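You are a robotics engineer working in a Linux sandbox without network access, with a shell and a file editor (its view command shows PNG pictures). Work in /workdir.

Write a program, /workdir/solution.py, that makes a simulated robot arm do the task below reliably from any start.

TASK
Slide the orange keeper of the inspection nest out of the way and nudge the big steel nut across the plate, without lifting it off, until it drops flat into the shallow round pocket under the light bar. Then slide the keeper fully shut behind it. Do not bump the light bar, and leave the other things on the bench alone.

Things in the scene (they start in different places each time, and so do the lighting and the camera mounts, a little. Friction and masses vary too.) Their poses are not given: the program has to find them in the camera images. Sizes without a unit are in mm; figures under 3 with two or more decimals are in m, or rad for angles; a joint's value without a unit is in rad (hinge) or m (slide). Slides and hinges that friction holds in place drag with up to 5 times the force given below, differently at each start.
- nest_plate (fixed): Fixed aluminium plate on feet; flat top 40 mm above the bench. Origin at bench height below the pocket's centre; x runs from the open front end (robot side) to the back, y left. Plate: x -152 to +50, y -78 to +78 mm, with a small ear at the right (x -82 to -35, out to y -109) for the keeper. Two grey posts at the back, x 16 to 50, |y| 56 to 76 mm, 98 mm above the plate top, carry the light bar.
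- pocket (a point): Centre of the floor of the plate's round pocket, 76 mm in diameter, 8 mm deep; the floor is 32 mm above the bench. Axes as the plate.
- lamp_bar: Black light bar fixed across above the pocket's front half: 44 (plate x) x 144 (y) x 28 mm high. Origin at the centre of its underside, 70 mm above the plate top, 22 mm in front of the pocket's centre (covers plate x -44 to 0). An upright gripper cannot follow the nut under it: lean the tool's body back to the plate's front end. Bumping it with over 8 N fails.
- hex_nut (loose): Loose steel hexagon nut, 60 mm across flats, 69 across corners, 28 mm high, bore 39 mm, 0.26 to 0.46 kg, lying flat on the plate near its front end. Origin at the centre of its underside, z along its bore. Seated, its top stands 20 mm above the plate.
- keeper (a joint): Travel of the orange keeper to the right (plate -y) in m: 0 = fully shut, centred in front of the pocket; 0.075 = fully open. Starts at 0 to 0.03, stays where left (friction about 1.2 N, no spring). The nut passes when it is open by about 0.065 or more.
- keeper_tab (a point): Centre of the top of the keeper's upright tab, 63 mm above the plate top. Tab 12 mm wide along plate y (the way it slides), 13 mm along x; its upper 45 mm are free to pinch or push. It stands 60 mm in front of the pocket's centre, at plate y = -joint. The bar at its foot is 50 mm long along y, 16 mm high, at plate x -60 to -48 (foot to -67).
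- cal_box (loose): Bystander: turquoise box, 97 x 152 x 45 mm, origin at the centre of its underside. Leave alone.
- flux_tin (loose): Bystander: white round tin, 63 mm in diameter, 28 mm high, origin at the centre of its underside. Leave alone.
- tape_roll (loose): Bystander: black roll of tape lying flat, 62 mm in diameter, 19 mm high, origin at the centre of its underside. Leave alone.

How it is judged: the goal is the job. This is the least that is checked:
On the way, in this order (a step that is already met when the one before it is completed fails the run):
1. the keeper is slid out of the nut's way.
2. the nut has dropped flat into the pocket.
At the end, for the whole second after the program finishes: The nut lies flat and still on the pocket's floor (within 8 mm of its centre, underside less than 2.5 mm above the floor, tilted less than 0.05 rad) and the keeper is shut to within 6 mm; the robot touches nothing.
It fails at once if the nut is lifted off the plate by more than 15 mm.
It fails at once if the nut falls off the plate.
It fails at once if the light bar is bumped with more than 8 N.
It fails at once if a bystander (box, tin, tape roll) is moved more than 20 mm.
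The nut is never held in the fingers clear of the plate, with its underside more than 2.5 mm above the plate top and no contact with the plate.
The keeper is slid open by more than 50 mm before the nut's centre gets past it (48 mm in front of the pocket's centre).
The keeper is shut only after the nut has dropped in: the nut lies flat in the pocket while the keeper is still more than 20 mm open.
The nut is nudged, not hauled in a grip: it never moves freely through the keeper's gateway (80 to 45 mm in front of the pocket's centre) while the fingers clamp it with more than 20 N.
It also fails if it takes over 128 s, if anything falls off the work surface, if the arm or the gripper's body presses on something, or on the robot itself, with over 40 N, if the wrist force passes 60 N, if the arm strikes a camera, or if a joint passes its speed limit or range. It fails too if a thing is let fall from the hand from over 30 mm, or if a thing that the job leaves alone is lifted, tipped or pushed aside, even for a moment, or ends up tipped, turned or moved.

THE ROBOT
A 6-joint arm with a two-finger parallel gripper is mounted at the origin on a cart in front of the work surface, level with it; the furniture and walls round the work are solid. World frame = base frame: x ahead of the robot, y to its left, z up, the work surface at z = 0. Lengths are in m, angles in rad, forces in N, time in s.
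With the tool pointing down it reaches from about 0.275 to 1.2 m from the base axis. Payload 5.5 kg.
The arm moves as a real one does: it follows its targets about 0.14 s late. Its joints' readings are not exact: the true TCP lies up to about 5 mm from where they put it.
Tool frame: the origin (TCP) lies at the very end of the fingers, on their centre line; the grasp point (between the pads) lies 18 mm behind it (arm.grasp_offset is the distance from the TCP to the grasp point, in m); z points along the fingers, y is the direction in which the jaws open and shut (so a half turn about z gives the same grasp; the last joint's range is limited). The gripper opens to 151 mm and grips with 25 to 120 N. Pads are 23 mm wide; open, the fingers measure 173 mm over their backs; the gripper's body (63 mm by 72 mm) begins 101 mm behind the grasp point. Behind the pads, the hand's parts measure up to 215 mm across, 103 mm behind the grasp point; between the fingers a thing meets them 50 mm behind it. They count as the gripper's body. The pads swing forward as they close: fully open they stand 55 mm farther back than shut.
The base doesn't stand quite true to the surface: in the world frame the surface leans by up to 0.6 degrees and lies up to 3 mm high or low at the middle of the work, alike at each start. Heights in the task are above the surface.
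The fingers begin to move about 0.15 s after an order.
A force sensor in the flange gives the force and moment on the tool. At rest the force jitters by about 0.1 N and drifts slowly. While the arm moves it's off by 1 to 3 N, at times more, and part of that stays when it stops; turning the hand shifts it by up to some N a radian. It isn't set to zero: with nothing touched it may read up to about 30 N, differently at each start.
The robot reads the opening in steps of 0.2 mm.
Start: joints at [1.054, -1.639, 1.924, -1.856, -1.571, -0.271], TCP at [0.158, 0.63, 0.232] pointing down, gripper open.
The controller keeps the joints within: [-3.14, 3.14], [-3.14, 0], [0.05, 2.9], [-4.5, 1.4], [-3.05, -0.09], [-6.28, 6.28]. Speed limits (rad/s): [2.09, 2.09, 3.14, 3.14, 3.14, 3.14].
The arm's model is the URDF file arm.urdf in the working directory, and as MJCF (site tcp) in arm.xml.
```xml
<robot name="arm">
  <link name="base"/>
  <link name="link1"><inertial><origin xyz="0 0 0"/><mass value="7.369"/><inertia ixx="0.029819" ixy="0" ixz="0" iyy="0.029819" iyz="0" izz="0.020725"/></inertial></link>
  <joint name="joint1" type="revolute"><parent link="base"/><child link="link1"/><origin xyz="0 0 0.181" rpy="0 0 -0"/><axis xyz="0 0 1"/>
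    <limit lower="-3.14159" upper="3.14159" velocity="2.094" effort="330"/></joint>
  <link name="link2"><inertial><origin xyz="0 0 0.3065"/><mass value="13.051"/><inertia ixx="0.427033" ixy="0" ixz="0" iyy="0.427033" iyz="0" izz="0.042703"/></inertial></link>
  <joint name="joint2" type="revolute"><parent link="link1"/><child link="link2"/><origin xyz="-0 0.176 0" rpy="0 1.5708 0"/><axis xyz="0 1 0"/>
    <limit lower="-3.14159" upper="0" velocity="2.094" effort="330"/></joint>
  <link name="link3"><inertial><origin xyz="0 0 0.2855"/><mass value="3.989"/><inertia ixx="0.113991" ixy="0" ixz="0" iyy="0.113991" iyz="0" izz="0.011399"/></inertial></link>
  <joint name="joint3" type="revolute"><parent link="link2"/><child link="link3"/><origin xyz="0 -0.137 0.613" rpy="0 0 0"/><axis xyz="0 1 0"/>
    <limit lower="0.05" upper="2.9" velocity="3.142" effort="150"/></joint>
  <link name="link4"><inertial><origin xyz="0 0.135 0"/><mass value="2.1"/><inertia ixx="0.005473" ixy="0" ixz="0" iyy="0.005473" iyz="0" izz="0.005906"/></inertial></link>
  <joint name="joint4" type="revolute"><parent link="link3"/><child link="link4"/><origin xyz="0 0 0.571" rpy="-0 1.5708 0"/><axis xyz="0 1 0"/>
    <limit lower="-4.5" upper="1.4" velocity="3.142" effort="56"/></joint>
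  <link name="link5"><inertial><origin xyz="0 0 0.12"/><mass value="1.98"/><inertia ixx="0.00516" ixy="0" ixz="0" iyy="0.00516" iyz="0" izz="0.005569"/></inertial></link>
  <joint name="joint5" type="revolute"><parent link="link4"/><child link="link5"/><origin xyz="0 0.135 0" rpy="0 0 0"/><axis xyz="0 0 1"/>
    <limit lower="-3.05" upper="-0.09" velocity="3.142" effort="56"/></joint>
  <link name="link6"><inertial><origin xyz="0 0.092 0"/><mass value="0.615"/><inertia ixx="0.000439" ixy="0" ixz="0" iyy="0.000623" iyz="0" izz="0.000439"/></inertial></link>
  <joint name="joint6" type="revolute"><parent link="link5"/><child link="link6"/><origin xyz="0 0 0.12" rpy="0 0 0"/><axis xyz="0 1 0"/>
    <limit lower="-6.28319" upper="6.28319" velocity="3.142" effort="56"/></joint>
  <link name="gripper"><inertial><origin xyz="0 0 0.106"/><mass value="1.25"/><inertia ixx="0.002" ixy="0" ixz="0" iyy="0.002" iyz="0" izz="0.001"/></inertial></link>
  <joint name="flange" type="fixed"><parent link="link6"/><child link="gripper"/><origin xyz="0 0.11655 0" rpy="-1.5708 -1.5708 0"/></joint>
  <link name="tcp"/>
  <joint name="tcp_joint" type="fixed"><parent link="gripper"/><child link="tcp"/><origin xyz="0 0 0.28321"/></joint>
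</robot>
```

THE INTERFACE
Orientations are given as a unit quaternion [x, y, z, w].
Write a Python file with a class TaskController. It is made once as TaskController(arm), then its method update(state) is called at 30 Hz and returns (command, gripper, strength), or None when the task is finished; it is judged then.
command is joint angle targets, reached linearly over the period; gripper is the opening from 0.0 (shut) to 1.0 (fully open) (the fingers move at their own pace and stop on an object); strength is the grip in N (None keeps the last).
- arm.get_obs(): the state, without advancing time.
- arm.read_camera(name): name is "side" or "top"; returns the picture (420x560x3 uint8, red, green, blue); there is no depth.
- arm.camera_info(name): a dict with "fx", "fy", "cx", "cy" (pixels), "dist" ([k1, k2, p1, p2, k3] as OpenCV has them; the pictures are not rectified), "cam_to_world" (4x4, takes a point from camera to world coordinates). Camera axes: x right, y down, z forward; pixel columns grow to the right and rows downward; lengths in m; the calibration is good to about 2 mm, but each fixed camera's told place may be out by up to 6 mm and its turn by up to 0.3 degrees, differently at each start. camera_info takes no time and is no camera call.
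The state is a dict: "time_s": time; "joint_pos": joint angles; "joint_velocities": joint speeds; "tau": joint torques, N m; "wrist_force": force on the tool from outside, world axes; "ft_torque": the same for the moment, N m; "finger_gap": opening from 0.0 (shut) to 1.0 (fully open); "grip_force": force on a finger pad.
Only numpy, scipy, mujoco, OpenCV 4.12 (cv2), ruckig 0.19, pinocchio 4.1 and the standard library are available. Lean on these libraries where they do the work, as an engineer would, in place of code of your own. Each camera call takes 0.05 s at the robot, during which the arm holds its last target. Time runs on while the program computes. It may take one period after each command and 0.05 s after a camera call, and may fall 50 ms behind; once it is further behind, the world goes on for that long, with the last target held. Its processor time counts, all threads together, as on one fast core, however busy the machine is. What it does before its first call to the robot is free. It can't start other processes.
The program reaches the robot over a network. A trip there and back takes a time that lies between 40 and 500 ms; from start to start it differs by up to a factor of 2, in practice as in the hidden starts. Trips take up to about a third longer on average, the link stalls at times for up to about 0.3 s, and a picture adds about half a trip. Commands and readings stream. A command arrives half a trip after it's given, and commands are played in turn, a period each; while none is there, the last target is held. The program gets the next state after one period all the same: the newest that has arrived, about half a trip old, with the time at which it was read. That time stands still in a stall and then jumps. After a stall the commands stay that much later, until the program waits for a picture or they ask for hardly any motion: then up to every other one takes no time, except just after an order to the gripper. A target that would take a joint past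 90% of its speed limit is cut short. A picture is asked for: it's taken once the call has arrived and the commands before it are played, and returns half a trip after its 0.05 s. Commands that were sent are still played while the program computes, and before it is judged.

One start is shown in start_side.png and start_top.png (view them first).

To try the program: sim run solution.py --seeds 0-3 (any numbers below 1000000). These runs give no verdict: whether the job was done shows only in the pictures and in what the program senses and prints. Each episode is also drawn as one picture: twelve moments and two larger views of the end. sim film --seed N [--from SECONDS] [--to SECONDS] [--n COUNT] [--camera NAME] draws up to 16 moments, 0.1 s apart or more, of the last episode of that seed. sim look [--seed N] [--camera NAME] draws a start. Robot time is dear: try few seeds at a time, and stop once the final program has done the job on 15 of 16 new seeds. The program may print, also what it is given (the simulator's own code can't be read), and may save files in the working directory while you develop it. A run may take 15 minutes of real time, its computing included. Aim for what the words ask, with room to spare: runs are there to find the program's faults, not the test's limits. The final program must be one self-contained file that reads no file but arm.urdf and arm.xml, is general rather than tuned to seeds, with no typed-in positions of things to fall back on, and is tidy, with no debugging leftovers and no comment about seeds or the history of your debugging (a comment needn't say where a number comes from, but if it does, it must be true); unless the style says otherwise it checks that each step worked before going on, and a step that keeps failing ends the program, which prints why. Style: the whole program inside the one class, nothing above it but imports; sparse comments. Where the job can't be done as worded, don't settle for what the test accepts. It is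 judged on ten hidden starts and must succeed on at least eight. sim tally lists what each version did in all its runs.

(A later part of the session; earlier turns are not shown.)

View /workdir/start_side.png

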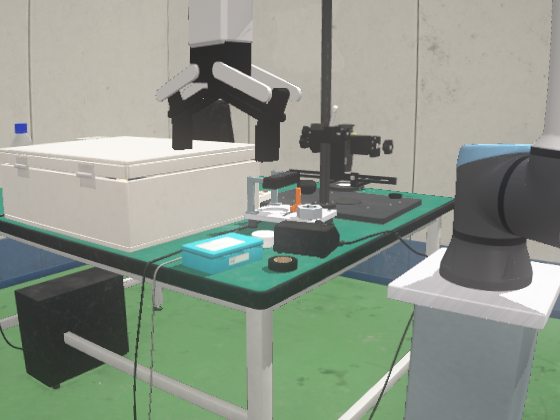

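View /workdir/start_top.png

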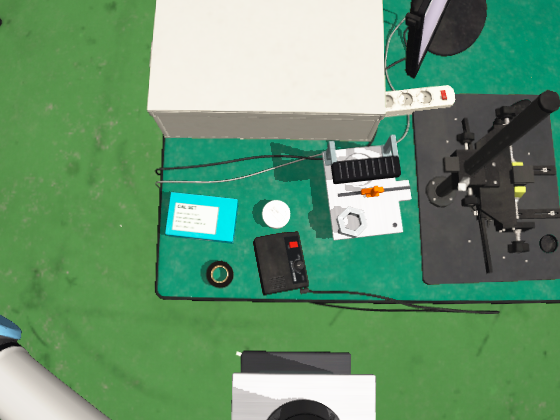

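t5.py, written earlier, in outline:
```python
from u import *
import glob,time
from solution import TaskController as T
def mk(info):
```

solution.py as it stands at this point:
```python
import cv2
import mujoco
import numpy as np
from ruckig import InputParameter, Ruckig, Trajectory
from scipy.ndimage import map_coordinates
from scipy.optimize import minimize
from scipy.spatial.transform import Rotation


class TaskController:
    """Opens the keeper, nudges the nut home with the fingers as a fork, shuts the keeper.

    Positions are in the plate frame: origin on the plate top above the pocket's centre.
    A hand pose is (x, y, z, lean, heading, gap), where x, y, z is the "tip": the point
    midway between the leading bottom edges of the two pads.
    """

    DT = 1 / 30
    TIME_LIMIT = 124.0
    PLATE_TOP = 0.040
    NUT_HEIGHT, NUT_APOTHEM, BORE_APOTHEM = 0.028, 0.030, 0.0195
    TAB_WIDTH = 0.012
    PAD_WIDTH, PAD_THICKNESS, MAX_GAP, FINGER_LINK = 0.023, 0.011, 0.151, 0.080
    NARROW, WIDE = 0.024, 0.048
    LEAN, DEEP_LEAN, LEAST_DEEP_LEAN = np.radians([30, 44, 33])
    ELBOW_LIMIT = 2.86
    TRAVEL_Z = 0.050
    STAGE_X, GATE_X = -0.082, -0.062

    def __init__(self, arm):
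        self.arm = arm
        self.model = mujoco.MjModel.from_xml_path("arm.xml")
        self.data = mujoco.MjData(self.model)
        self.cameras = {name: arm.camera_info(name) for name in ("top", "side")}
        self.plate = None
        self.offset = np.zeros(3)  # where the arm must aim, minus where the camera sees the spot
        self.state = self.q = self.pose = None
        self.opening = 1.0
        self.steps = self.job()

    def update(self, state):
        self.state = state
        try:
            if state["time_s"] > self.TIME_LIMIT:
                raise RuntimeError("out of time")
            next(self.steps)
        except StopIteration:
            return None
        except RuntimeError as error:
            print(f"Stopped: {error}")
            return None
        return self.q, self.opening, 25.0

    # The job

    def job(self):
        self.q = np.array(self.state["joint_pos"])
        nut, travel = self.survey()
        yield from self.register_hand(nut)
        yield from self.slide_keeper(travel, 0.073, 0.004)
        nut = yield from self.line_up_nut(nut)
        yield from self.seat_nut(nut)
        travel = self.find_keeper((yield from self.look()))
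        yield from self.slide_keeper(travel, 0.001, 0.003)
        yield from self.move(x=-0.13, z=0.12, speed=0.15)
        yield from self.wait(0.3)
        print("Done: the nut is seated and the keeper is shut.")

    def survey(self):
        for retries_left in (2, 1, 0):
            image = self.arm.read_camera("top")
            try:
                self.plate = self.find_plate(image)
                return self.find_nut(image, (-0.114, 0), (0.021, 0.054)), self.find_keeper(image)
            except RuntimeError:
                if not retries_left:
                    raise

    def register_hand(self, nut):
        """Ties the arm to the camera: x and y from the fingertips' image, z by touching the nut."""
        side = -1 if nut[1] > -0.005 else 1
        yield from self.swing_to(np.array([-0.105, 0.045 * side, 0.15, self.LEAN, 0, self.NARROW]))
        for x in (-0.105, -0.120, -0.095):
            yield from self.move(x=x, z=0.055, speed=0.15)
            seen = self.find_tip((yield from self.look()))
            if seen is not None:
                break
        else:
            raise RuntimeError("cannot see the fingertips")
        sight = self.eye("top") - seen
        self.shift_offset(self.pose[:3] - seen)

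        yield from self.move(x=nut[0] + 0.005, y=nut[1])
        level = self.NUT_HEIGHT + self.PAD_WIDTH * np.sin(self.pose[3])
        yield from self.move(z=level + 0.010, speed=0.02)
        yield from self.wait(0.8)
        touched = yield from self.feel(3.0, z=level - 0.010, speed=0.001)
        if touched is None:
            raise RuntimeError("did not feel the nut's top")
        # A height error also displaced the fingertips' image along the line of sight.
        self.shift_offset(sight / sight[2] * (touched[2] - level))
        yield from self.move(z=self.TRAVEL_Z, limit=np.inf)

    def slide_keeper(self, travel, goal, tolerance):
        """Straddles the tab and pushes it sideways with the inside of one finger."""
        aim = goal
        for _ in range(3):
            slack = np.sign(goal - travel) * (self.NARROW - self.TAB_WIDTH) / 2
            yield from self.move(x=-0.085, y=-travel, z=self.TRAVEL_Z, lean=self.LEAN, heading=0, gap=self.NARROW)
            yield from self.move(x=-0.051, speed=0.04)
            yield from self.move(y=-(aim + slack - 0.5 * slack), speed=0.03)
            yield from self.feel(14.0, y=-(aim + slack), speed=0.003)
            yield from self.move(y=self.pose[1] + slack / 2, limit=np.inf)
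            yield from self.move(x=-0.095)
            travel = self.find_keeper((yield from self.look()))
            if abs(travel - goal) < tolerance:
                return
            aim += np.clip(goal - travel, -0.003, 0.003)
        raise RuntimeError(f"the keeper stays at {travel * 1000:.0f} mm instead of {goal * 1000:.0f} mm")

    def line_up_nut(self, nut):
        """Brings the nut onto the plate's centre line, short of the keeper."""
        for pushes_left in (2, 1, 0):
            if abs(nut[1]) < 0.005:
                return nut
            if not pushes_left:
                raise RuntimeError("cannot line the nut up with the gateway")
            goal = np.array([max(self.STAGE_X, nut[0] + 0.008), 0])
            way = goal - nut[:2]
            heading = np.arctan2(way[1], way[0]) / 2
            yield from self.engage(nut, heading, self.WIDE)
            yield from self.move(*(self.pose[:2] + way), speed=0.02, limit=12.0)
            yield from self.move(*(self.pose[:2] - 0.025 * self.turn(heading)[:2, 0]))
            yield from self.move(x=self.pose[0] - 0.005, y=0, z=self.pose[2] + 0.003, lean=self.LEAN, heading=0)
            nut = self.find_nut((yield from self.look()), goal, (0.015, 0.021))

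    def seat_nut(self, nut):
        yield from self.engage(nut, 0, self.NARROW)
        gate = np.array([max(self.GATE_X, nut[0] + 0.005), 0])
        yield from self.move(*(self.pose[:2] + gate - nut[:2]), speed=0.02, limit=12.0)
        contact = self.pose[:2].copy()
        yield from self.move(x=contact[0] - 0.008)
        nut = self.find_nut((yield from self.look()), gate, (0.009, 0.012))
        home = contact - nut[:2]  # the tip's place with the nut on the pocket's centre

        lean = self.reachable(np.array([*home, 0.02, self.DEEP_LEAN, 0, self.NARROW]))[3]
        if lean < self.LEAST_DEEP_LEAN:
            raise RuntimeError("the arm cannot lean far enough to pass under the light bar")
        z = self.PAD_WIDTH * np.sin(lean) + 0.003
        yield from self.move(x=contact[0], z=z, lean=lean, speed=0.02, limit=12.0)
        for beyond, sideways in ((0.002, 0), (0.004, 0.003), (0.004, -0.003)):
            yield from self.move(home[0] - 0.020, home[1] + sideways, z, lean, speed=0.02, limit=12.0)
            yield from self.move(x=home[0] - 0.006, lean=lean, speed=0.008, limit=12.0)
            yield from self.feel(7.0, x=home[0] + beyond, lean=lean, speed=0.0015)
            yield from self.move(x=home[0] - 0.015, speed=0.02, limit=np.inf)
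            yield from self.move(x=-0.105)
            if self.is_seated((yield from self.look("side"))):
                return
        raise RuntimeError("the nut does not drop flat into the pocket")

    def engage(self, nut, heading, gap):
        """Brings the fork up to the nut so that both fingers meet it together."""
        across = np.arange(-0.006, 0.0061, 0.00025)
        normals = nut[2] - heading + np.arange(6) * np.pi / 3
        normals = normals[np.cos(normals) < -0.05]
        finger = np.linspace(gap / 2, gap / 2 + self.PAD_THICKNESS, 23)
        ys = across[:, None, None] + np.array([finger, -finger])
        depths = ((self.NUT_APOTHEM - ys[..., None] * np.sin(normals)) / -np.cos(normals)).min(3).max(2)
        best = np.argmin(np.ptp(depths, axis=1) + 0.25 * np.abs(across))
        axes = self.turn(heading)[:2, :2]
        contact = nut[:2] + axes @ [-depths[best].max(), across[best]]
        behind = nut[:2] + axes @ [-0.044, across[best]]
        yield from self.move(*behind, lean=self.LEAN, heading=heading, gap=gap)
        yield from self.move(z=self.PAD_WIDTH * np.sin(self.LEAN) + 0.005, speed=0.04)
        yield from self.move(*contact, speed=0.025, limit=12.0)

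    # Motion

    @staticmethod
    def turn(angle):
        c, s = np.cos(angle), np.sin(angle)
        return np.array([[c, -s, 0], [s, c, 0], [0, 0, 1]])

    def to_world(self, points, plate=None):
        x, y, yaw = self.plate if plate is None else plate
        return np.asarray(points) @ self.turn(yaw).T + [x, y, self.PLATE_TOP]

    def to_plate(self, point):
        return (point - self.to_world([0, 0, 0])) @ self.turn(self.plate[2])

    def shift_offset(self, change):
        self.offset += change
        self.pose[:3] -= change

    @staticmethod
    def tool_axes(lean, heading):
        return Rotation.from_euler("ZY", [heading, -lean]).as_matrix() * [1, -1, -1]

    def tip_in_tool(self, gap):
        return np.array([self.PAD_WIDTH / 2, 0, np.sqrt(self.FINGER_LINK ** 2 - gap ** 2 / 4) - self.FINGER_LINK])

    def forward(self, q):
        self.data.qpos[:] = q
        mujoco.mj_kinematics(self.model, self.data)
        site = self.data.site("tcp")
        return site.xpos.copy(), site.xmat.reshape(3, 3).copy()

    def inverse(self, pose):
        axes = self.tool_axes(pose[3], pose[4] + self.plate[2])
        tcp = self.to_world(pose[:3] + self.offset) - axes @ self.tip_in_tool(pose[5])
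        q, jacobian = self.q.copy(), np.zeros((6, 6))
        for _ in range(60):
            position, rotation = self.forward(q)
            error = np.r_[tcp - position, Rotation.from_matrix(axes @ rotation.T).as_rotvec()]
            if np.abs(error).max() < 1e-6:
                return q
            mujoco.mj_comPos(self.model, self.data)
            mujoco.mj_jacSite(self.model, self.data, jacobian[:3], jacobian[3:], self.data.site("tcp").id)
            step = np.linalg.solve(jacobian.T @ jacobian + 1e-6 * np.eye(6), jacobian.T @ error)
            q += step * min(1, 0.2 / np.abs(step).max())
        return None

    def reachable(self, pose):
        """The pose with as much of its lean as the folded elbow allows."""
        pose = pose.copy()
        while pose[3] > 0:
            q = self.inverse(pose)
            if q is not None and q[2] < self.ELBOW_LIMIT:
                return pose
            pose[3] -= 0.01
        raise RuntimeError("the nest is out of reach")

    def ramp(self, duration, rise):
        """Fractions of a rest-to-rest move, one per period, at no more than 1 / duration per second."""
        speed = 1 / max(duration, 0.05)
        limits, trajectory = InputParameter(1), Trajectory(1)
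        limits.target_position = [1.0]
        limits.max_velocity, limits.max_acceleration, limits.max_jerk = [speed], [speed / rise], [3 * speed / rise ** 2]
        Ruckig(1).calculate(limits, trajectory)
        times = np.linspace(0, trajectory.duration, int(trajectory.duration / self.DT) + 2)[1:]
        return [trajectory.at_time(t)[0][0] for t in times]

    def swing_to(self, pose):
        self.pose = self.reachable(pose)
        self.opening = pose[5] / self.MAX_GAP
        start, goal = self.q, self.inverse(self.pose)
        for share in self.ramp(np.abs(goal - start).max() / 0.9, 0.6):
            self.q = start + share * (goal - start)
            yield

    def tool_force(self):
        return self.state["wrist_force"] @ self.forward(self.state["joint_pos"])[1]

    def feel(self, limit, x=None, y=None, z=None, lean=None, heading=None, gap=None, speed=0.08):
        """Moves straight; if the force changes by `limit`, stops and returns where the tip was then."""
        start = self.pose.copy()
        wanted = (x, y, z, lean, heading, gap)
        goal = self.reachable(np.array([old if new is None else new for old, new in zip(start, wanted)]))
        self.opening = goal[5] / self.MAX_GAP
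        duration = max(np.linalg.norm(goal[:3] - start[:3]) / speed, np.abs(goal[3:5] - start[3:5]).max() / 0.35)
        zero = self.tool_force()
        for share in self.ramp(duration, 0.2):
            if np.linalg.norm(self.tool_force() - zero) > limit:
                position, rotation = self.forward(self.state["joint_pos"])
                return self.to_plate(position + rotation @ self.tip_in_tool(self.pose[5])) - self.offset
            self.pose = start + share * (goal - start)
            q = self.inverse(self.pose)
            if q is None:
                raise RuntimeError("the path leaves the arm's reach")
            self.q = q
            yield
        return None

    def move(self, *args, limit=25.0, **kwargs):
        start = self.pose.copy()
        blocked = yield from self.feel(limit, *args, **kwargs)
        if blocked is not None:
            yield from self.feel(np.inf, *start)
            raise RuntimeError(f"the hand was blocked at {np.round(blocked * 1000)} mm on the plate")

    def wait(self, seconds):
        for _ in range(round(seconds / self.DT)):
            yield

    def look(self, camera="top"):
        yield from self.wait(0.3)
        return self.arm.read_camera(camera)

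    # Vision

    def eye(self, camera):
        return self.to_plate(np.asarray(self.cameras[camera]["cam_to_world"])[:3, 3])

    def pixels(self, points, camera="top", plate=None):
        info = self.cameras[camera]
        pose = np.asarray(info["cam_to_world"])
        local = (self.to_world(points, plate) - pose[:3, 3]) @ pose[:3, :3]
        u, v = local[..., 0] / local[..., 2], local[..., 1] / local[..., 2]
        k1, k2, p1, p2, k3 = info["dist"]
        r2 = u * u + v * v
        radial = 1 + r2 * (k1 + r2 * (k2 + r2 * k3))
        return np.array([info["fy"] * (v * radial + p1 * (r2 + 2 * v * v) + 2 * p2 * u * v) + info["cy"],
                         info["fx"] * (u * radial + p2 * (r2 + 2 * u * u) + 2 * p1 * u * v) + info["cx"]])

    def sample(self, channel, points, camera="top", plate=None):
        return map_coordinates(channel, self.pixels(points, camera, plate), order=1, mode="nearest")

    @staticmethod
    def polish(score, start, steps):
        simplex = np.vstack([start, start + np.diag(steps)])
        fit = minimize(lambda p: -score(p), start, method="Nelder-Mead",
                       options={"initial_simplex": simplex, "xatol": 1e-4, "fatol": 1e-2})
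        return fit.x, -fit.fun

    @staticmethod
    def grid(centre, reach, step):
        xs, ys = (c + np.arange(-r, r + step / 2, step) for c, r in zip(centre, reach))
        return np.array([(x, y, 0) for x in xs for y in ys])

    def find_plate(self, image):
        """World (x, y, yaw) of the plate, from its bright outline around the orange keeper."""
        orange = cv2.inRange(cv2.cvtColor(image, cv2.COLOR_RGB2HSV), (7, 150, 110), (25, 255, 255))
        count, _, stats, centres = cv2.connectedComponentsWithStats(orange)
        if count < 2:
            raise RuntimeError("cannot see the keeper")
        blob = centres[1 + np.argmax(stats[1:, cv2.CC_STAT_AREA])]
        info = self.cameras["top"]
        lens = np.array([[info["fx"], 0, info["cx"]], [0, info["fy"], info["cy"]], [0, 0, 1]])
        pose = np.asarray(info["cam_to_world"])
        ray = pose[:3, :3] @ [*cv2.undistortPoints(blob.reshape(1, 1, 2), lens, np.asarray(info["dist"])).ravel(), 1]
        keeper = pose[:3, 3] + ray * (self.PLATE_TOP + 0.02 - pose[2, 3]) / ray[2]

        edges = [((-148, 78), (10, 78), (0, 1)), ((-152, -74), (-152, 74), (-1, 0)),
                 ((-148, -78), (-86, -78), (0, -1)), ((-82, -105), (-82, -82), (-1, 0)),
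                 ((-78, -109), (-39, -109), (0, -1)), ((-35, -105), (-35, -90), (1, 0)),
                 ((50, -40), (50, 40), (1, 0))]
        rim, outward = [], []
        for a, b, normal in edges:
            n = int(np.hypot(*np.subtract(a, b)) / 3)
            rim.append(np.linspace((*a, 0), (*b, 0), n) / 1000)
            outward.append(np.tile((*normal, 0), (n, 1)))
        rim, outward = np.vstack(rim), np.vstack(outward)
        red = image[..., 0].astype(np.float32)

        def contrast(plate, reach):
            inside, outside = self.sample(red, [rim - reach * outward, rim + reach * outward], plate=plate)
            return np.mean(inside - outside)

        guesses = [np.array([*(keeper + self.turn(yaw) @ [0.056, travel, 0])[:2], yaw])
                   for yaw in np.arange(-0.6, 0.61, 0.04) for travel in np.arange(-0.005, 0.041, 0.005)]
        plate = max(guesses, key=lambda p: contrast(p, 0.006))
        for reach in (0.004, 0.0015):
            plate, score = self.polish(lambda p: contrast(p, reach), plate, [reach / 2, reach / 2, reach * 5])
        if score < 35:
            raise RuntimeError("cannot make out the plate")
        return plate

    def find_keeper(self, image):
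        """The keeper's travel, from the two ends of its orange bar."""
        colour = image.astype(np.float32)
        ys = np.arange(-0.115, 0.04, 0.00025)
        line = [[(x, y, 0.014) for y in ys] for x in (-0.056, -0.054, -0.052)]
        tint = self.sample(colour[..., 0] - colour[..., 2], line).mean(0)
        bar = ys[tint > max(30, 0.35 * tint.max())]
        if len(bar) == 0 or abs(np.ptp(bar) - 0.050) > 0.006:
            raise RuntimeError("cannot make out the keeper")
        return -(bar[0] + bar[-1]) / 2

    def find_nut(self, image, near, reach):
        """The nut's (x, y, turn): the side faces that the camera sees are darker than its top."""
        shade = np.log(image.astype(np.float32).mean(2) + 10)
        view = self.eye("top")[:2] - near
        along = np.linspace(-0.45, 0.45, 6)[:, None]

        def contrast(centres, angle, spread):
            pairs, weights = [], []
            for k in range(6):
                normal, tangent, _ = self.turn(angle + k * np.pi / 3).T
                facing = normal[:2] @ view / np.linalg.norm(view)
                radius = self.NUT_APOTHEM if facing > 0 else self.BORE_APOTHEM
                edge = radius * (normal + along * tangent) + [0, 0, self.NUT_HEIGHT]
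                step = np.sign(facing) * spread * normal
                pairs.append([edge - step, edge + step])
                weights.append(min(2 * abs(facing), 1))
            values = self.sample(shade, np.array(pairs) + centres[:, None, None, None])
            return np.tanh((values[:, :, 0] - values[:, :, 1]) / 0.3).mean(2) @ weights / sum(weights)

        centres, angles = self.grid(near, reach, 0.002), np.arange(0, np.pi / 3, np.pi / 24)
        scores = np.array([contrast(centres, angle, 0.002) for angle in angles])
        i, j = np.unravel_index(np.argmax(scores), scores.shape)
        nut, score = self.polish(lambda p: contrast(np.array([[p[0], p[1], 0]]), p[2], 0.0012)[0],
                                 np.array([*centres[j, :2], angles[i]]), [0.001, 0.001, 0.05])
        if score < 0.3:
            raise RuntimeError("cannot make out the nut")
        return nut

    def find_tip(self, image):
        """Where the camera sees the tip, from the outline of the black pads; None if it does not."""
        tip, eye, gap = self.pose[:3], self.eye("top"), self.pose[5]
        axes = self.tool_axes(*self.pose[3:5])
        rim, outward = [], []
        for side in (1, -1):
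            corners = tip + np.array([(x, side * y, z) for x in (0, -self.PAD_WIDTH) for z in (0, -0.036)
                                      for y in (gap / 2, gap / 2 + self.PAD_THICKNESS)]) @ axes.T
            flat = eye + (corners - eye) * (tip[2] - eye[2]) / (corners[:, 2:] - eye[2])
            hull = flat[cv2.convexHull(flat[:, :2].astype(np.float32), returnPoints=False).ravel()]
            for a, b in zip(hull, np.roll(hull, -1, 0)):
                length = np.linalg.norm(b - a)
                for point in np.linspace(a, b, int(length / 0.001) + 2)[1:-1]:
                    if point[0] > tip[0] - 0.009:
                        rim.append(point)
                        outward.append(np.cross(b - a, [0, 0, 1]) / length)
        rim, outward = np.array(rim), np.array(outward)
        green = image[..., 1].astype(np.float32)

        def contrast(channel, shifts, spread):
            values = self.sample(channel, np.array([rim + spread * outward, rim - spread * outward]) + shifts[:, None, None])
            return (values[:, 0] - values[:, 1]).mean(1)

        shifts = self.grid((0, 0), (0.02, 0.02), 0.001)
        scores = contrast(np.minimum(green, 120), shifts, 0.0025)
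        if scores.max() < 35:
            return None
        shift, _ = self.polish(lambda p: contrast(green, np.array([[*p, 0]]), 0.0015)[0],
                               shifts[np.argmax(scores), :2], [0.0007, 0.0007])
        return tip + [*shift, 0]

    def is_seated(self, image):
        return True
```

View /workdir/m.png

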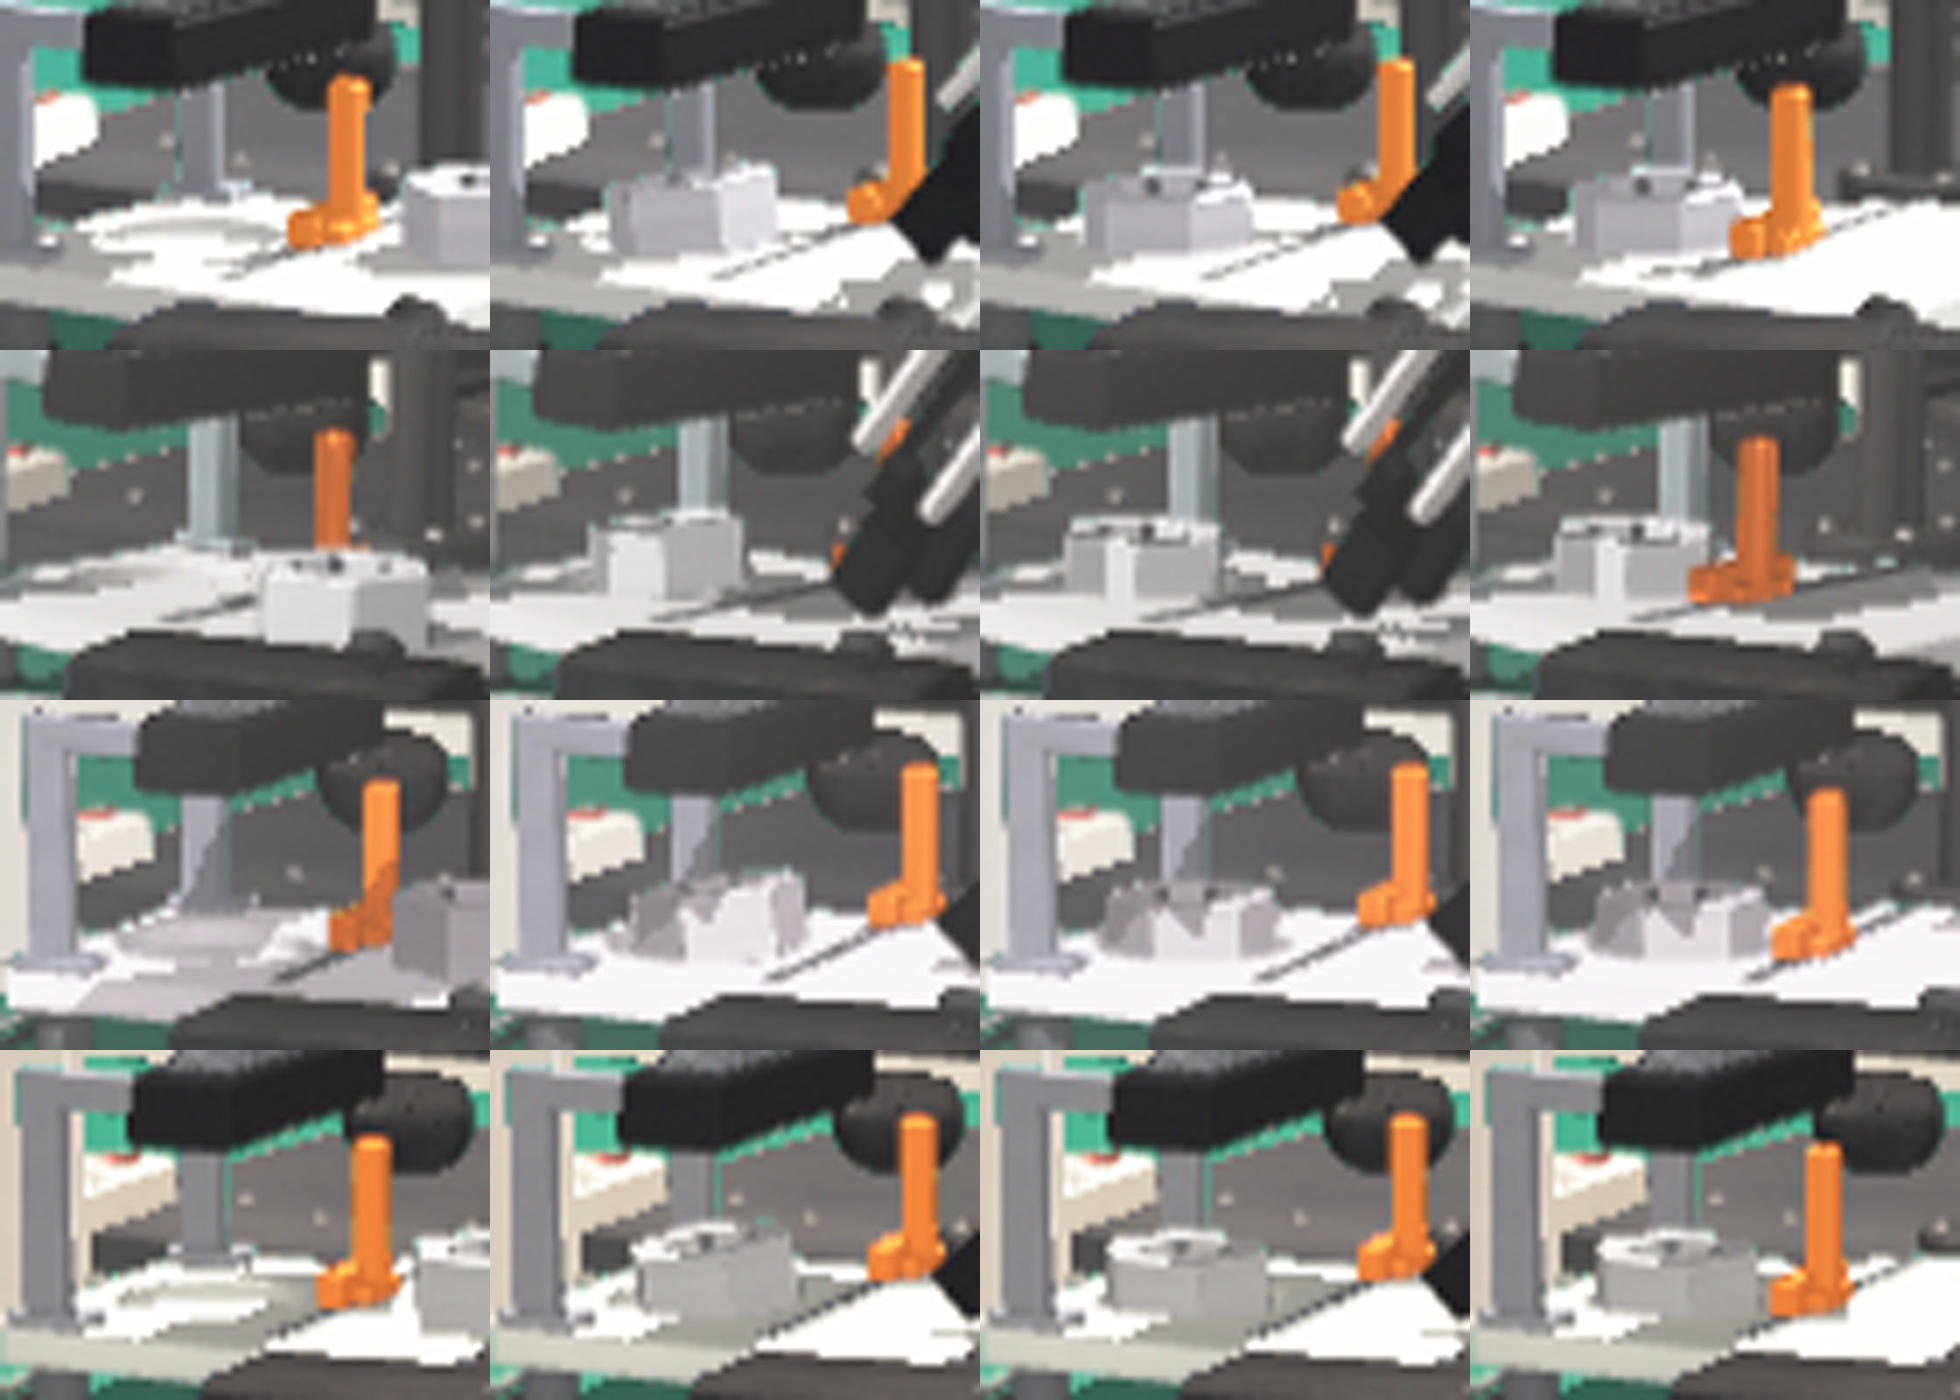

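```bash
cd /workdir; cat > t6.py <<'E'
from t5 import *
import sys
def elev(c,im,centre,us,zs):
    e=c.eye('side')-centre; right=np.cross([0,0,1],e); right/=np.linalg.norm(right)
    P=centre+us[None,:,None]*right+zs[:,None,None]*np.array([0,0,1])
    return np.dstack([c.sample(im[...,k].astype('f'),P,'side') for k in range(3)])
def tab(c,im,travel):
    s=np.arange(-.03,.03,.0005)
    v=elev(c,im,np.array([-.06,-travel,.063]),s,s); t=v[...,0]-v[...,2]
    m=t>.5*t.max(); 
    u=np.median(s[np.nonzero(m[s>-.025])[1]]); col=t[:,np.abs(s-u)<.003].mean(1)
    return u,s[col>.5*np.median(col[col>40])].max()
rows=[]
for f in ['d/run_5726_1280.pkl','d/run_5585_1204.pkl','d/run_5781_1028.pkl','d/run_5813_896.pkl']:
    r=pickle.load(open(f,'rb')); c=mk(r['cams']); c.plate=r['plate']; out=[]
    S=[s[1] for s in r['shots'] if s[0]=='side']
    du,dz=tab(c,S[0],c.find_keeper(r['shots'][0][1])); print(du,dz,tab(c,S[-1],.001))
    us=np.arange(-.05,.05,.00025);zs=np.arange(.05,-.01,-.00025)
    B=elev(c,S[0],np.zeros(3),us+du,zs+dz)
    for im in S[1:3]:
        A=elev(c,im,np.zeros(3),us+du,zs+dz)
        for o in (A[...,::-1],np.abs(A-B)[...,::-1]*3):
            o=np.clip(o,0,255).astype('u1').copy()
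            for z in (.02,.025,.03): o[int((.05-z)/.00025),::4]=(0,0,255)
            for u in (-.03,0,.03): o[::4,int((.05+u)/.00025)]=(0,0,255)
            out.append(o)
    rows.append(np.hstack(out))
cv2.imwrite('m.png',np.vstack(rows))
E
python t6.py
```

View /workdir/m.png

```text
-0.009999999999999981 0.008500000000000035 (np.float64(-0.00899999999999998), np.float64(0.008000000000000035))
-0.016999999999999987 0.007500000000000034 (np.float64(-0.015999999999999986), np.float64(0.007000000000000034))
0.003500000000000031 0.0065000000000000335 (np.float64(0.003500000000000031), np.float64(0.006000000000000033))
0.0030000000000000304 0.005500000000000033 (np.float64(0.0030000000000000304), np.float64(0.005000000000000032))
```

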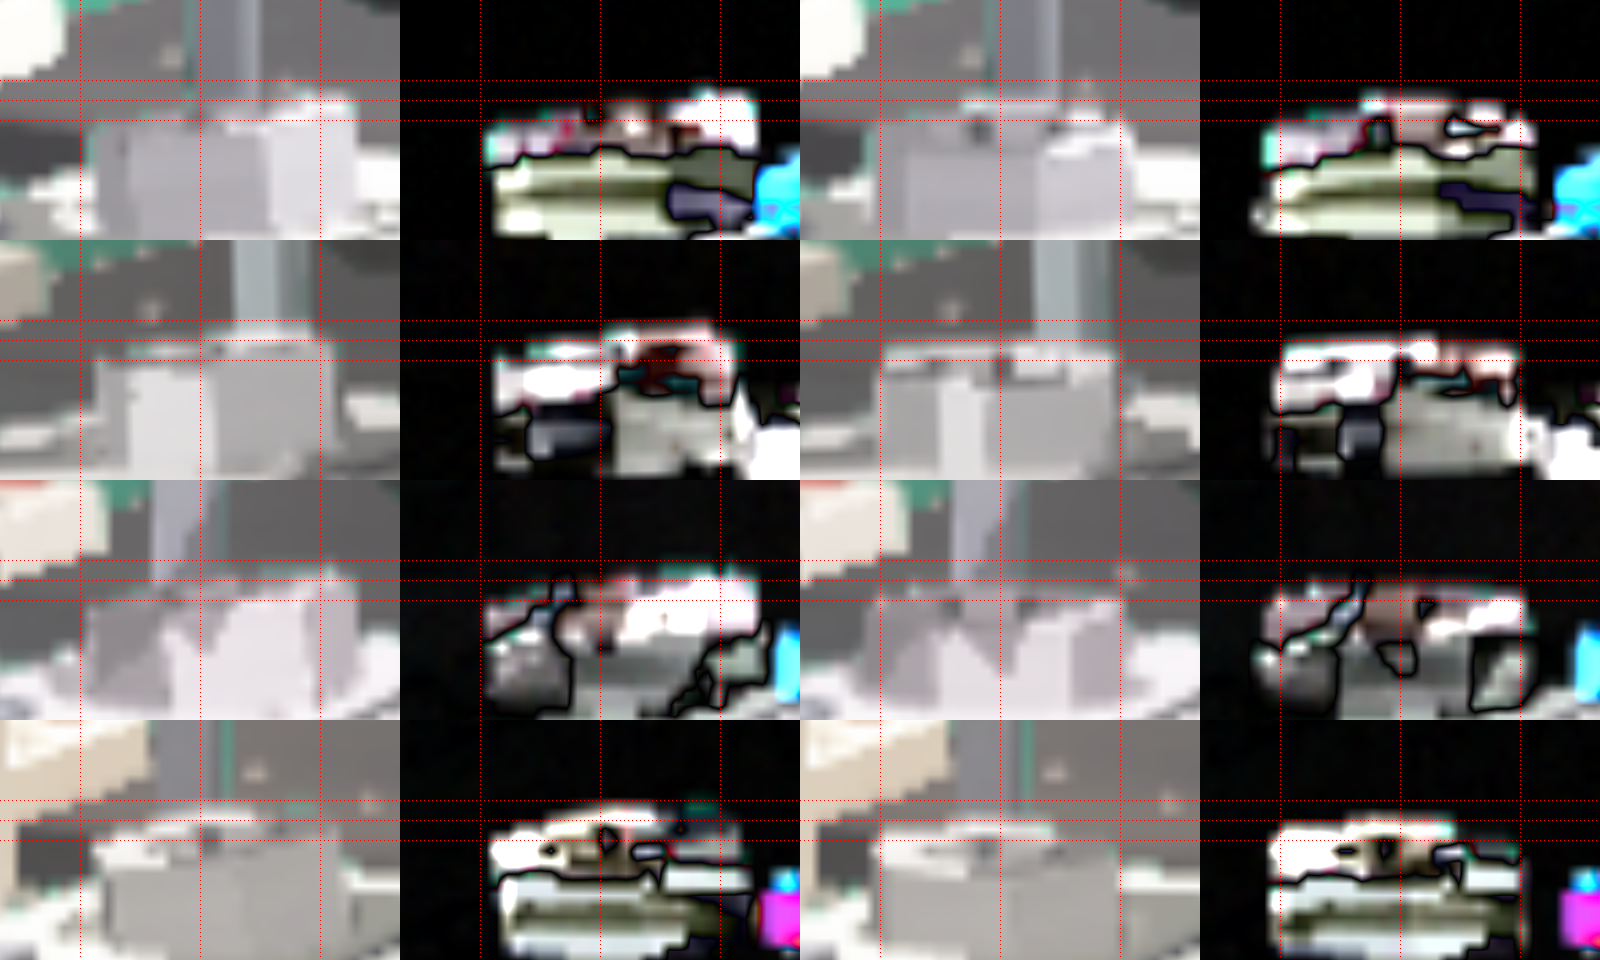

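```bash
cd /workdir; python - <<'E'
s=open('solution.py').read()
def rep(a,b):
    global s
    assert s.count(a)==1,a
    s=s.replace(a,b)
rep('''        yield from self.slide_keeper(travel, 0.073, 0.004)
        nut = yield from self.line_up_nut(nut)
        yield from self.seat_nut(nut)
''','''        travel = yield from self.slide_keeper(travel, goal=0.073, tolerance=0.004)
        lookout, empty = self.pose.copy(), self.arm.read_camera("side")
        shift = self.find_side_shift(empty, travel)
        nut = yield from self.line_up_nut(nut)
        nut, home = yield from self.bring_to_gate(nut)
        for beyond in ((0.002, 0), (0.005, 0.002), (0.005, -0.002)):
            yield from self.push_home(home, beyond)
            yield from self.move(*lookout)  # the same pose casts the same shadows
            if self.is_seated((yield from self.look("side")), empty, shift, nut[2]):
                break
            yield from self.move(y=home[1])
        else:
            raise RuntimeError("the nut does not drop flat into the pocket")
''')
rep("slide_keeper(travel, 0.001, 0.003)","slide_keeper(travel, goal=0.001, tolerance=0.003)")
rep("y=-(aim + slack - 0.5 * slack)","y=-(aim + slack / 2)")
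rep('''tolerance:
                return
''','''tolerance:
                return travel
''')
a=s.index("    def seat_nut"); b=s.index("    def engage")
s=s[:a]+'''    def bring_to_gate(self, nut):
        """Returns the nut as last seen and "home": the tip's place with the nut on the pocket's centre."""
        yield from self.engage(nut, 0, self.NARROW)
        gate = np.array([max(self.GATE_X, nut[0] + 0.005), 0])
        yield from self.move(*(self.pose[:2] + gate - nut[:2]), speed=0.02, limit=self.PUSH_LIMIT)
        contact = self.pose[:2].copy()
        yield from self.move(x=contact[0] - 0.008)
        nut = self.find_nut((yield from self.look()), gate, (0.010, 0.012))
        if np.abs(nut[:2] - gate).max() > 0.008:
            raise RuntimeError("the nut slipped off the fingers in the gateway")
        return nut, contact - nut[:2]

    def push_home(self, home, beyond):
        """Pushes the nut under the light bar, leaning back, to just beyond the pocket's centre."""
        lean = self.reachable(np.array([*home, 0.02, self.DEEP_LEAN, 0, self.NARROW]))[3]
        if lean < self.LEAST_DEEP_LEAN:
            raise RuntimeError("the arm cannot lean far enough to pass under the light bar")
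        yield from self.move(z=self.PAD_WIDTH * np.sin(lean) + 0.003, lean=lean, speed=0.04)
        yield from self.move(home[0] - 0.020, home[1], lean=lean, speed=0.02, limit=self.PUSH_LIMIT)
        yield from self.move(x=home[0] - 0.006, lean=lean, speed=0.008, limit=self.PUSH_LIMIT)
        yield from self.feel(6.0, *(home + beyond), lean=lean, speed=0.0015)
        yield from self.move(x=home[0] - 0.015, speed=0.02, limit=np.inf)
        yield from self.move(x=-0.105)

'''+s[b:]
s=s.replace("limit=12.0","limit=self.PUSH_LIMIT")
rep("    TRAVEL_Z = 0.050\n","    PUSH_LIMIT = 12.0\n    TRAVEL_Z = 0.050\n")
rep("if score < 0.3:","if score < 0.25:")
rep("self.find_nut(image, (-0.114, 0), (0.021, 0.054)), self.find_keeper(image)","self.find_nut(image, *self.FRONT_AREA), self.find_keeper(image)")
rep("    STAGE_X, GATE_X = -0.082, -0.062\n","    STAGE_X, GATE_X = -0.082, -0.062\n    FRONT_AREA = (-0.114, 0), (0.021, 0.054)  # centre and half size of the room in front of the keeper\n")
a=s.index("    def is_seated")
s=s[:a]+'''    def elevation(self, image, centre, across, heights):
        """The side picture resampled on an upright plane through `centre` that faces the camera."""
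        right = np.cross([0, 0, 1], self.eye("side") - centre)
        points = centre + across[:, None] * right / np.linalg.norm(right) + heights[:, None, None] * [0, 0, 1]
        return np.dstack([self.sample(channel, points, "side") for channel in cv2.split(image.astype(np.float32))])

    def find_side_shift(self, image, travel):
        """The side camera's error (across, up) at the nest, from the top of the keeper's tab."""
        steps = np.arange(-0.03, 0.03, 0.00025)
        view = self.elevation(image, np.array([-0.060, -travel, 0.063]), steps, steps)
        tint = view[..., 0] - view[..., 2]
        rows, columns = np.nonzero(tint > max(40, tint.max() / 2))
        if len(rows) < 500:
            raise RuntimeError("cannot see the keeper's tab from the side")
        across = np.median(steps[columns[rows > rows.max() - 60]])
        profile = tint[:, np.abs(steps - across) < 0.003].mean(1)
        return across, steps[profile > np.median(profile[profile > 40]) / 2].max()

    def is_seated(self, image, empty, shift, angle):
        """Compares the nut's skyline in the side picture with that of a nut flat on the pocket's floor."""
        across, heights = np.arange(-0.026, 0.0261, 0.001), np.arange(0.040, 0.010, -0.00025)
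        after, before = (self.elevation(picture, np.zeros(3), across + shift[0], heights + shift[1])
                         for picture in (image, empty))
        changed = np.abs(after - before).max(2) > 12
        changed[-1] = True
        skyline = heights[changed.argmax(0)]

        eye = self.eye("side")
        corners = angle - np.arctan2(eye[1], eye[0]) + np.pi / 6 + np.arange(6) * np.pi / 3
        radius = self.NUT_APOTHEM / np.cos(np.pi / 6)
        far = corners[np.argsort(np.cos(corners))[:4]]
        far = far[np.argsort(np.sin(far))]
        depth = np.interp(across, radius * np.sin(far), -radius * np.cos(far))
        excess = skyline - (0.020 + depth * (eye[2] - 0.020) / np.hypot(*eye[:2]))
        left, right = np.median(excess[across < -0.010]), np.median(excess[across > 0.010])
        return abs(right - left) < 0.003 and abs(right + left) / 2 < 0.003
'''
open('solution.py','w').write(s)
E
cat > t7.py <<'E'
from t5 import *
import sys
def probe(c,*a):
    L={}
    def tr(f,e,x):
        if f.f_code.co_name!='is_seated': return None
        def t2(f,e,x):
            if e=='return': L.update(f.f_locals)
            return t2
        return t2
    sys.settrace(tr); r=c.is_seated(*a); sys.settrace(None); return r,round(L['left']*1e3,1),round(L['right']*1e3,1)
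if __name__=='__main__':
  for f,ang in [('d/run_5726_1280.pkl',1.01),('d/run_5585_1204.pkl',.76),('d/run_5781_1028.pkl',-.02),('d/run_5813_896.pkl',.64)]:
    r=pickle.load(open(f,'rb')); c=mk(r['cams']); c.plate=r['plate']
    S=[s[1] for s in r['shots'] if s[0]=='side']
    sh=c.find_side_shift(S[0],c.find_keeper(r['shots'][0][1])); print(sh,'lean',max(l[2][3] for l in r['log'])*57.3)
    for im in S[:3]: print(probe(c,im,S[0],sh,ang))
  for pl in [(.55,-.08,-.17),(.55,-.08,0),(.545,-.1,-.17),(.56,-.1,-.1)]:
    c.plate=np.array(pl); c.q=r['log'][500][1]; print(pl,c.reachable(np.array([-.027,0,.023,.77,0,.024]))[3]*57.3)
E
python t7.py
```

```text
(np.float64(-0.009749999999999981), np.float64(0.008500000000000035)) lean 43.430241101281034
(np.False_, np.float64(-14.9), np.float64(-15.5))
(np.False_, np.float64(-3.4), np.float64(0.0))
(np.True_, np.float64(-2.2), np.float64(-0.1))
(np.float64(-0.017249999999999988), np.float64(0.007750000000000035)) lean 39.99224110128103
(np.False_, np.float64(-14.1), np.float64(-14.2))
(np.False_, np.float64(-0.5), np.float64(5.3))
(np.True_, np.float64(1.8), np.float64(0.4))
(np.float64(0.003750000000000031), np.float64(0.006750000000000034)) lean 44.003241101281034
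(np.False_, np.float64(-15.2), np.float64(-14.9))
(np.False_, np.float64(-2.6), np.float64(4.6))
(np.True_, np.float64(-0.5), np.float64(-1.0))
(np.float64(0.0032500000000000306), np.float64(0.005750000000000033)) lean 44.003241101281034
(np.False_, np.float64(-14.4), np.float64(-14.8))
(np.False_, np.float64(-0.2), np.float64(3.9))
(np.False_, np.float64(0.6), np.float64(-4.0))
(0.55, -0.08, -0.17) 37.24499999999999
(0.55, -0.08, 0) 38.39099999999999
(0.545, -0.1, -0.17) 37.24499999999999
(0.56, -0.1, -0.1) 38.96399999999999
```

```bash
cd /workdir; cat > t8.py <<'E'
from t5 import *
rows=[]
for f,ang in [('d/run_5726_1280.pkl',1.01),('d/run_5585_1204.pkl',.76),('d/run_5781_1028.pkl',-.02),('d/run_5813_896.pkl',.64)]:
    r=pickle.load(open(f,'rb')); c=mk(r['cams']); c.plate=r['plate']
    S=[s[1] for s in r['shots'] if s[0]=='side']
    sh=c.find_side_shift(S[0],c.find_keeper(r['shots'][0][1]))
    us,zs=np.arange(-.042,.0421,.00025),np.arange(.04,.012,-.00025); e=c.eye('side'); out=[]
    B=c.elevation(S[0],np.zeros(3),us+sh[0],zs+sh[1])
    env=.02+np.sqrt(np.clip(.037**2-us**2,0,1))*(e[2]-.02)/np.hypot(*e[:2])
    for im in S[1:3]:
        D=np.abs((c.elevation(im,np.zeros(3),us+sh[0],zs+sh[1])-B)@[.299,.587,.114])
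        ex=zs[:,None]-env
        print(f,'noise',D[:10].max().round(1),[[round(((D>t)&(ex>m)).sum()/16) for m in (0,.001,.002)] for t in (6,10,20)],((D>8)[(ex<-.003)&(abs(us)<.028)]).mean().round(2))
        o=np.clip(D*6,0,255).astype('u1'); o=np.dstack([o]*3); o[abs(ex)<.00015]=(0,0,255); out.append(o)
    rows.append(np.hstack(out))
cv2.imwrite('m.png',cv2.resize(np.vstack(rows),None,fx=2,fy=2))
E
python t8.py
```

View /workdir/m.png

```text
d/run_5726_1280.pkl noise 1.5 [[97, 78, 59], [86, 67, 50], [69, 52, 35]] 0.89
d/run_5726_1280.pkl noise 1.5 [[24, 1, 0], [12, 0, 0], [1, 0, 0]] 0.9
d/run_5585_1204.pkl noise 2.0 [[163, 119, 83], [138, 100, 65], [96, 63, 33]] 0.8
d/run_5585_1204.pkl noise 1.8 [[35, 3, 0], [19, 0, 0], [1, 0, 0]] 0.91
d/run_5781_1028.pkl noise 4.0 [[181, 143, 107], [136, 102, 74], [93, 68, 43]] 0.94
d/run_5781_1028.pkl noise 4.1 [[6, 1, 0], [2, 0, 0], [0, 0, 0]] 0.94
d/run_5813_896.pkl noise 2.4 [[140, 94, 52], [106, 63, 30], [40, 19, 4]] 0.92
d/run_5813_896.pkl noise 2.2 [[13, 0, 0], [4, 0, 0], [0, 0, 0]] 0.88
```

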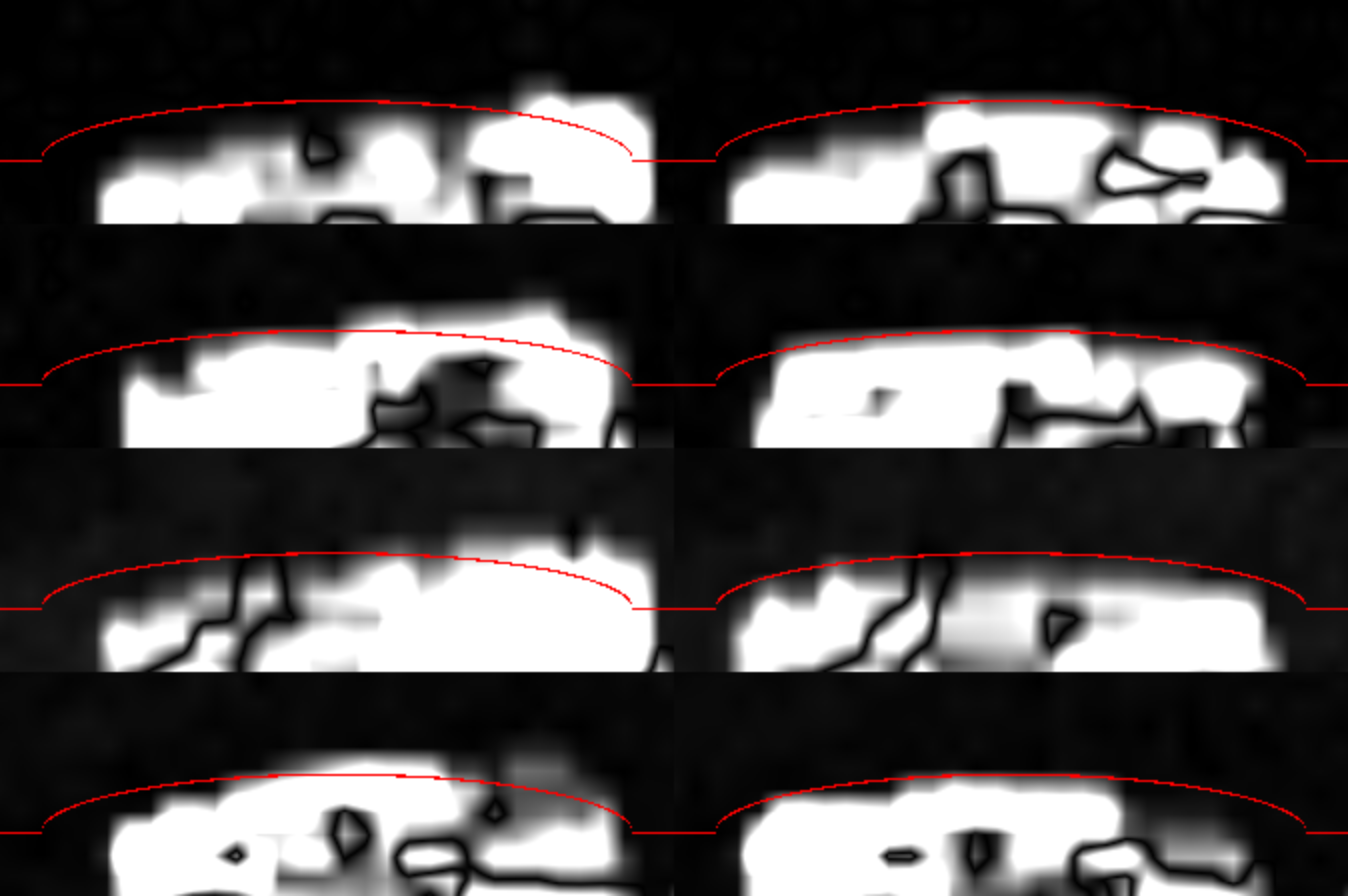

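```bash
cd /workdir; python - <<'E'
s=open('solution.py').read()
def rep(a,b):
    global s
    assert s.count(a)==1,a
    s=s.replace(a,b)
a=s.index("    def is_seated")
s=s[:a]+'''    def is_seated(self, image, empty, shift):
        """True if the side picture shows the nut in the pocket and nowhere higher than a flat-lying one."""
        step = 0.0005
        across, heights = np.arange(-0.042, 0.042, step), np.arange(0.040, 0.012, -step)
        after, before = (self.elevation(picture, np.zeros(3), across + shift[0], heights + shift[1])
                         for picture in (image, empty))
        difference = (after - before) @ [0.299, 0.587, 0.114]
        changed = np.abs(difference - np.median(difference[heights > 0.034])) > 10
        eye = self.eye("side")
        far_rim = np.sqrt(np.clip(self.POCKET_RADIUS ** 2 - across ** 2, 0, None))
        skyline = self.SEATED_TOP + far_rim * (eye[2] - self.SEATED_TOP) / np.hypot(*eye[:2])
        above = heights[:, None] - skyline
        filled = changed[(above < -0.003) & (np.abs(across) < 0.028)].mean()
        protruding = changed[above > 0.001].sum() * step ** 2
        return filled > 0.4 and protruding < 30e-6
'''
rep("empty, shift, nut[2])","empty, shift)")
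rep("nut, home = yield","home = yield")
rep("return nut, contact - nut[:2]","return contact - nut[:2]")
rep('Returns the nut as last seen and "home": the tip\'s place with the nut on the pocket\'s centre.','Pushes the nut into the gateway; returns "home", the tip\'s place with the nut on the pocket\'s centre.')
rep("    TAB_WIDTH = 0.012\n","    POCKET_RADIUS, SEATED_TOP = 0.038, 0.020\n    TAB_WIDTH = 0.012\n")
open('solution.py','w').write(s)
s=open('t7.py').read()
s=s.replace("round(L['left']*1e3,1),round(L['right']*1e3,1)","round(L['filled'],2),round(L['protruding']*1e6)").replace(",sh,ang))",",sh))")
open('t7.py','w').write(s)
E
python t7.py | head -16; python mkdev.py; sim run dev.py --seeds 100-103
```

```text
(np.float64(-0.009749999999999981), np.float64(0.008500000000000035)) lean 43.430241101281034
(np.False_, np.float64(0.0), 0)
(np.False_, np.float64(0.85), 59)
(np.True_, np.float64(0.87), 0)
(np.float64(-0.017249999999999988), np.float64(0.007750000000000035)) lean 39.99224110128103
(np.False_, np.float64(0.0), 0)
(np.False_, np.float64(0.77), 88)
(np.True_, np.float64(0.9), 0)
(np.float64(0.003750000000000031), np.float64(0.006750000000000034)) lean 44.003241101281034
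(np.False_, np.float64(0.0), 0)
(np.False_, np.float64(0.91), 80)
(np.True_, np.float64(0.93), 0)
(np.float64(0.0032500000000000306), np.float64(0.005750000000000033)) lean 44.003241101281034
(np.False_, np.float64(0.0), 0)
(np.False_, np.float64(0.89), 51)
(np.True_, np.float64(0.83), 0)
seed 100: ran (65.82 s, 0.08 s of it while the program computed)
  peaks (forces smoothed over 0.04 s; joint_speed as a share of its limit): {'wrist_N': 6.07, 'joint_speed': 0.43}
  printed:
    0.0 find_plate [ 599.7 -123.6 -143.1]
    0.0 find_nut [-106.5    7.7  486. ]
    0.0 find_keeper 20.9
    5.0 find_tip [-107.   -49.9   55. ]
    15.6 felt 3.0 [-101.4    7.6   43. ] [-101.5    7.7   42.2  523.6    0.    24. ]
    22.7 find_keeper 72.6
    31.6 find_nut [-8.380e+01  4.000e-01  4.704e+02]
    36.0 find_nut [-6.370e+01  1.000e-01  4.411e+02]
    51.8 is_seated True
    52.8 find_keeper 72.7
    60.7 find_keeper 2.0
    Done: the nut is seated and the keeper is shut.
    d/run_5996_1235.pkl offset [1.3 5.4 3.5] qmax 2.863030105186354
seed 101: ran (68.43 s, 0.08 s of it while the program computed)
  peaks (forces smoothed over 0.04 s; joint_speed as a share of its limit): {'wrist_N': 6.03, 'joint_speed': 0.43}
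  printed:
    0.0 find_plate [ 608.2 -126.8   34.5]
    0.0 find_nut [-116.9   34.   220. ]
    0.0 find_keeper 29.5
    5.2 find_tip [-104.1  -41.3   55. ]
    16.1 felt 3.0 [-111.8   34.    42.8] [-111.9   34.    41.9  523.6    0.    24. ]
    23.5 find_keeper 72.2
    34.4 find_nut [-83.2   2.  195.9]
    38.7 find_nut [-63.6   2.1 225. ]
    54.6 is_seated True
    55.7 find_keeper 72.2
    63.4 find_keeper 0.9
    Done: the nut is seated and the keeper is shut.
    d/run_6081_1267.pkl offset [-1.5 -3.1  3.3] qmax 2.8592737463156204
seed 102: ran (60.83 s, 0.05 s of it while the program computed)
  peaks (forces smoothed over 0.04 s; joint_speed as a share of its limit): {'wrist_N': 7.41, 'joint_speed': 0.43}
  printed:
    0.0 find_plate [ 574.9 -111.3  -60.6]
    0.0 find_nut [-111.    -3.4  400. ]
    0.0 find_keeper 30.1
    5.1 find_tip [-98.8 -37.4  55. ]
    15.5 felt 3.0 [-105.8   -3.5   43.1] [-106.    -3.4   42.1  523.6    0.    24. ]
    22.4 find_keeper 73.0
    30.9 find_nut [-63.    0.8 375.5]
    46.7 is_seated True
    47.8 find_keeper 73.2
    55.7 find_keeper 1.0
    Done: the nut is seated and the keeper is shut.
    d/run_5748_1113.pkl offset [-6.8 -7.1  3.6] qmax 2.8619708826208354
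seed 103: ran (66.16 s, 0.07 s of it while the program computed)
  peaks (forces smoothed over 0.04 s; joint_speed as a share of its limit): {'wrist_N': 6.6, 'joint_speed': 0.43}
  printed:
    0.0 find_plate [ 576.4 -121.7  117.4]
    0.0 find_nut [-108.4  -31.6  -53.6]
    0.0 find_keeper 21.0
    4.9 find_tip [-103.2   60.2   55. ]
    15.9 felt 3.0 [-103.3  -31.7   42.9] [-103.4  -31.6   42.2  523.6    0.    24. ]
    22.8 find_keeper 72.1
    32.9 find_nut [-8.200e+01 -1.000e-01  9.606e+02]
    37.1 find_nut [-61.6   1.6 -26.4]
    52.9 is_seated True
    53.9 find_keeper 72.1
    61.6 find_keeper 1.1
    Done: the nut is seated and the keeper is shut.
    d/run_5763_1216.pkl offset [ -2.3 -14.9   3.4] qmax 2.8407005582431006
seed 100 drawn, picture: /workdir/pics/film_23_100.png
seed 101 drawn, picture: /workdir/pics/film_23_101.png
seed 102 drawn, picture: /workdir/pics/film_23_102.png
seed 103 drawn, picture: /workdir/pics/film_23_103.png
4 run
```

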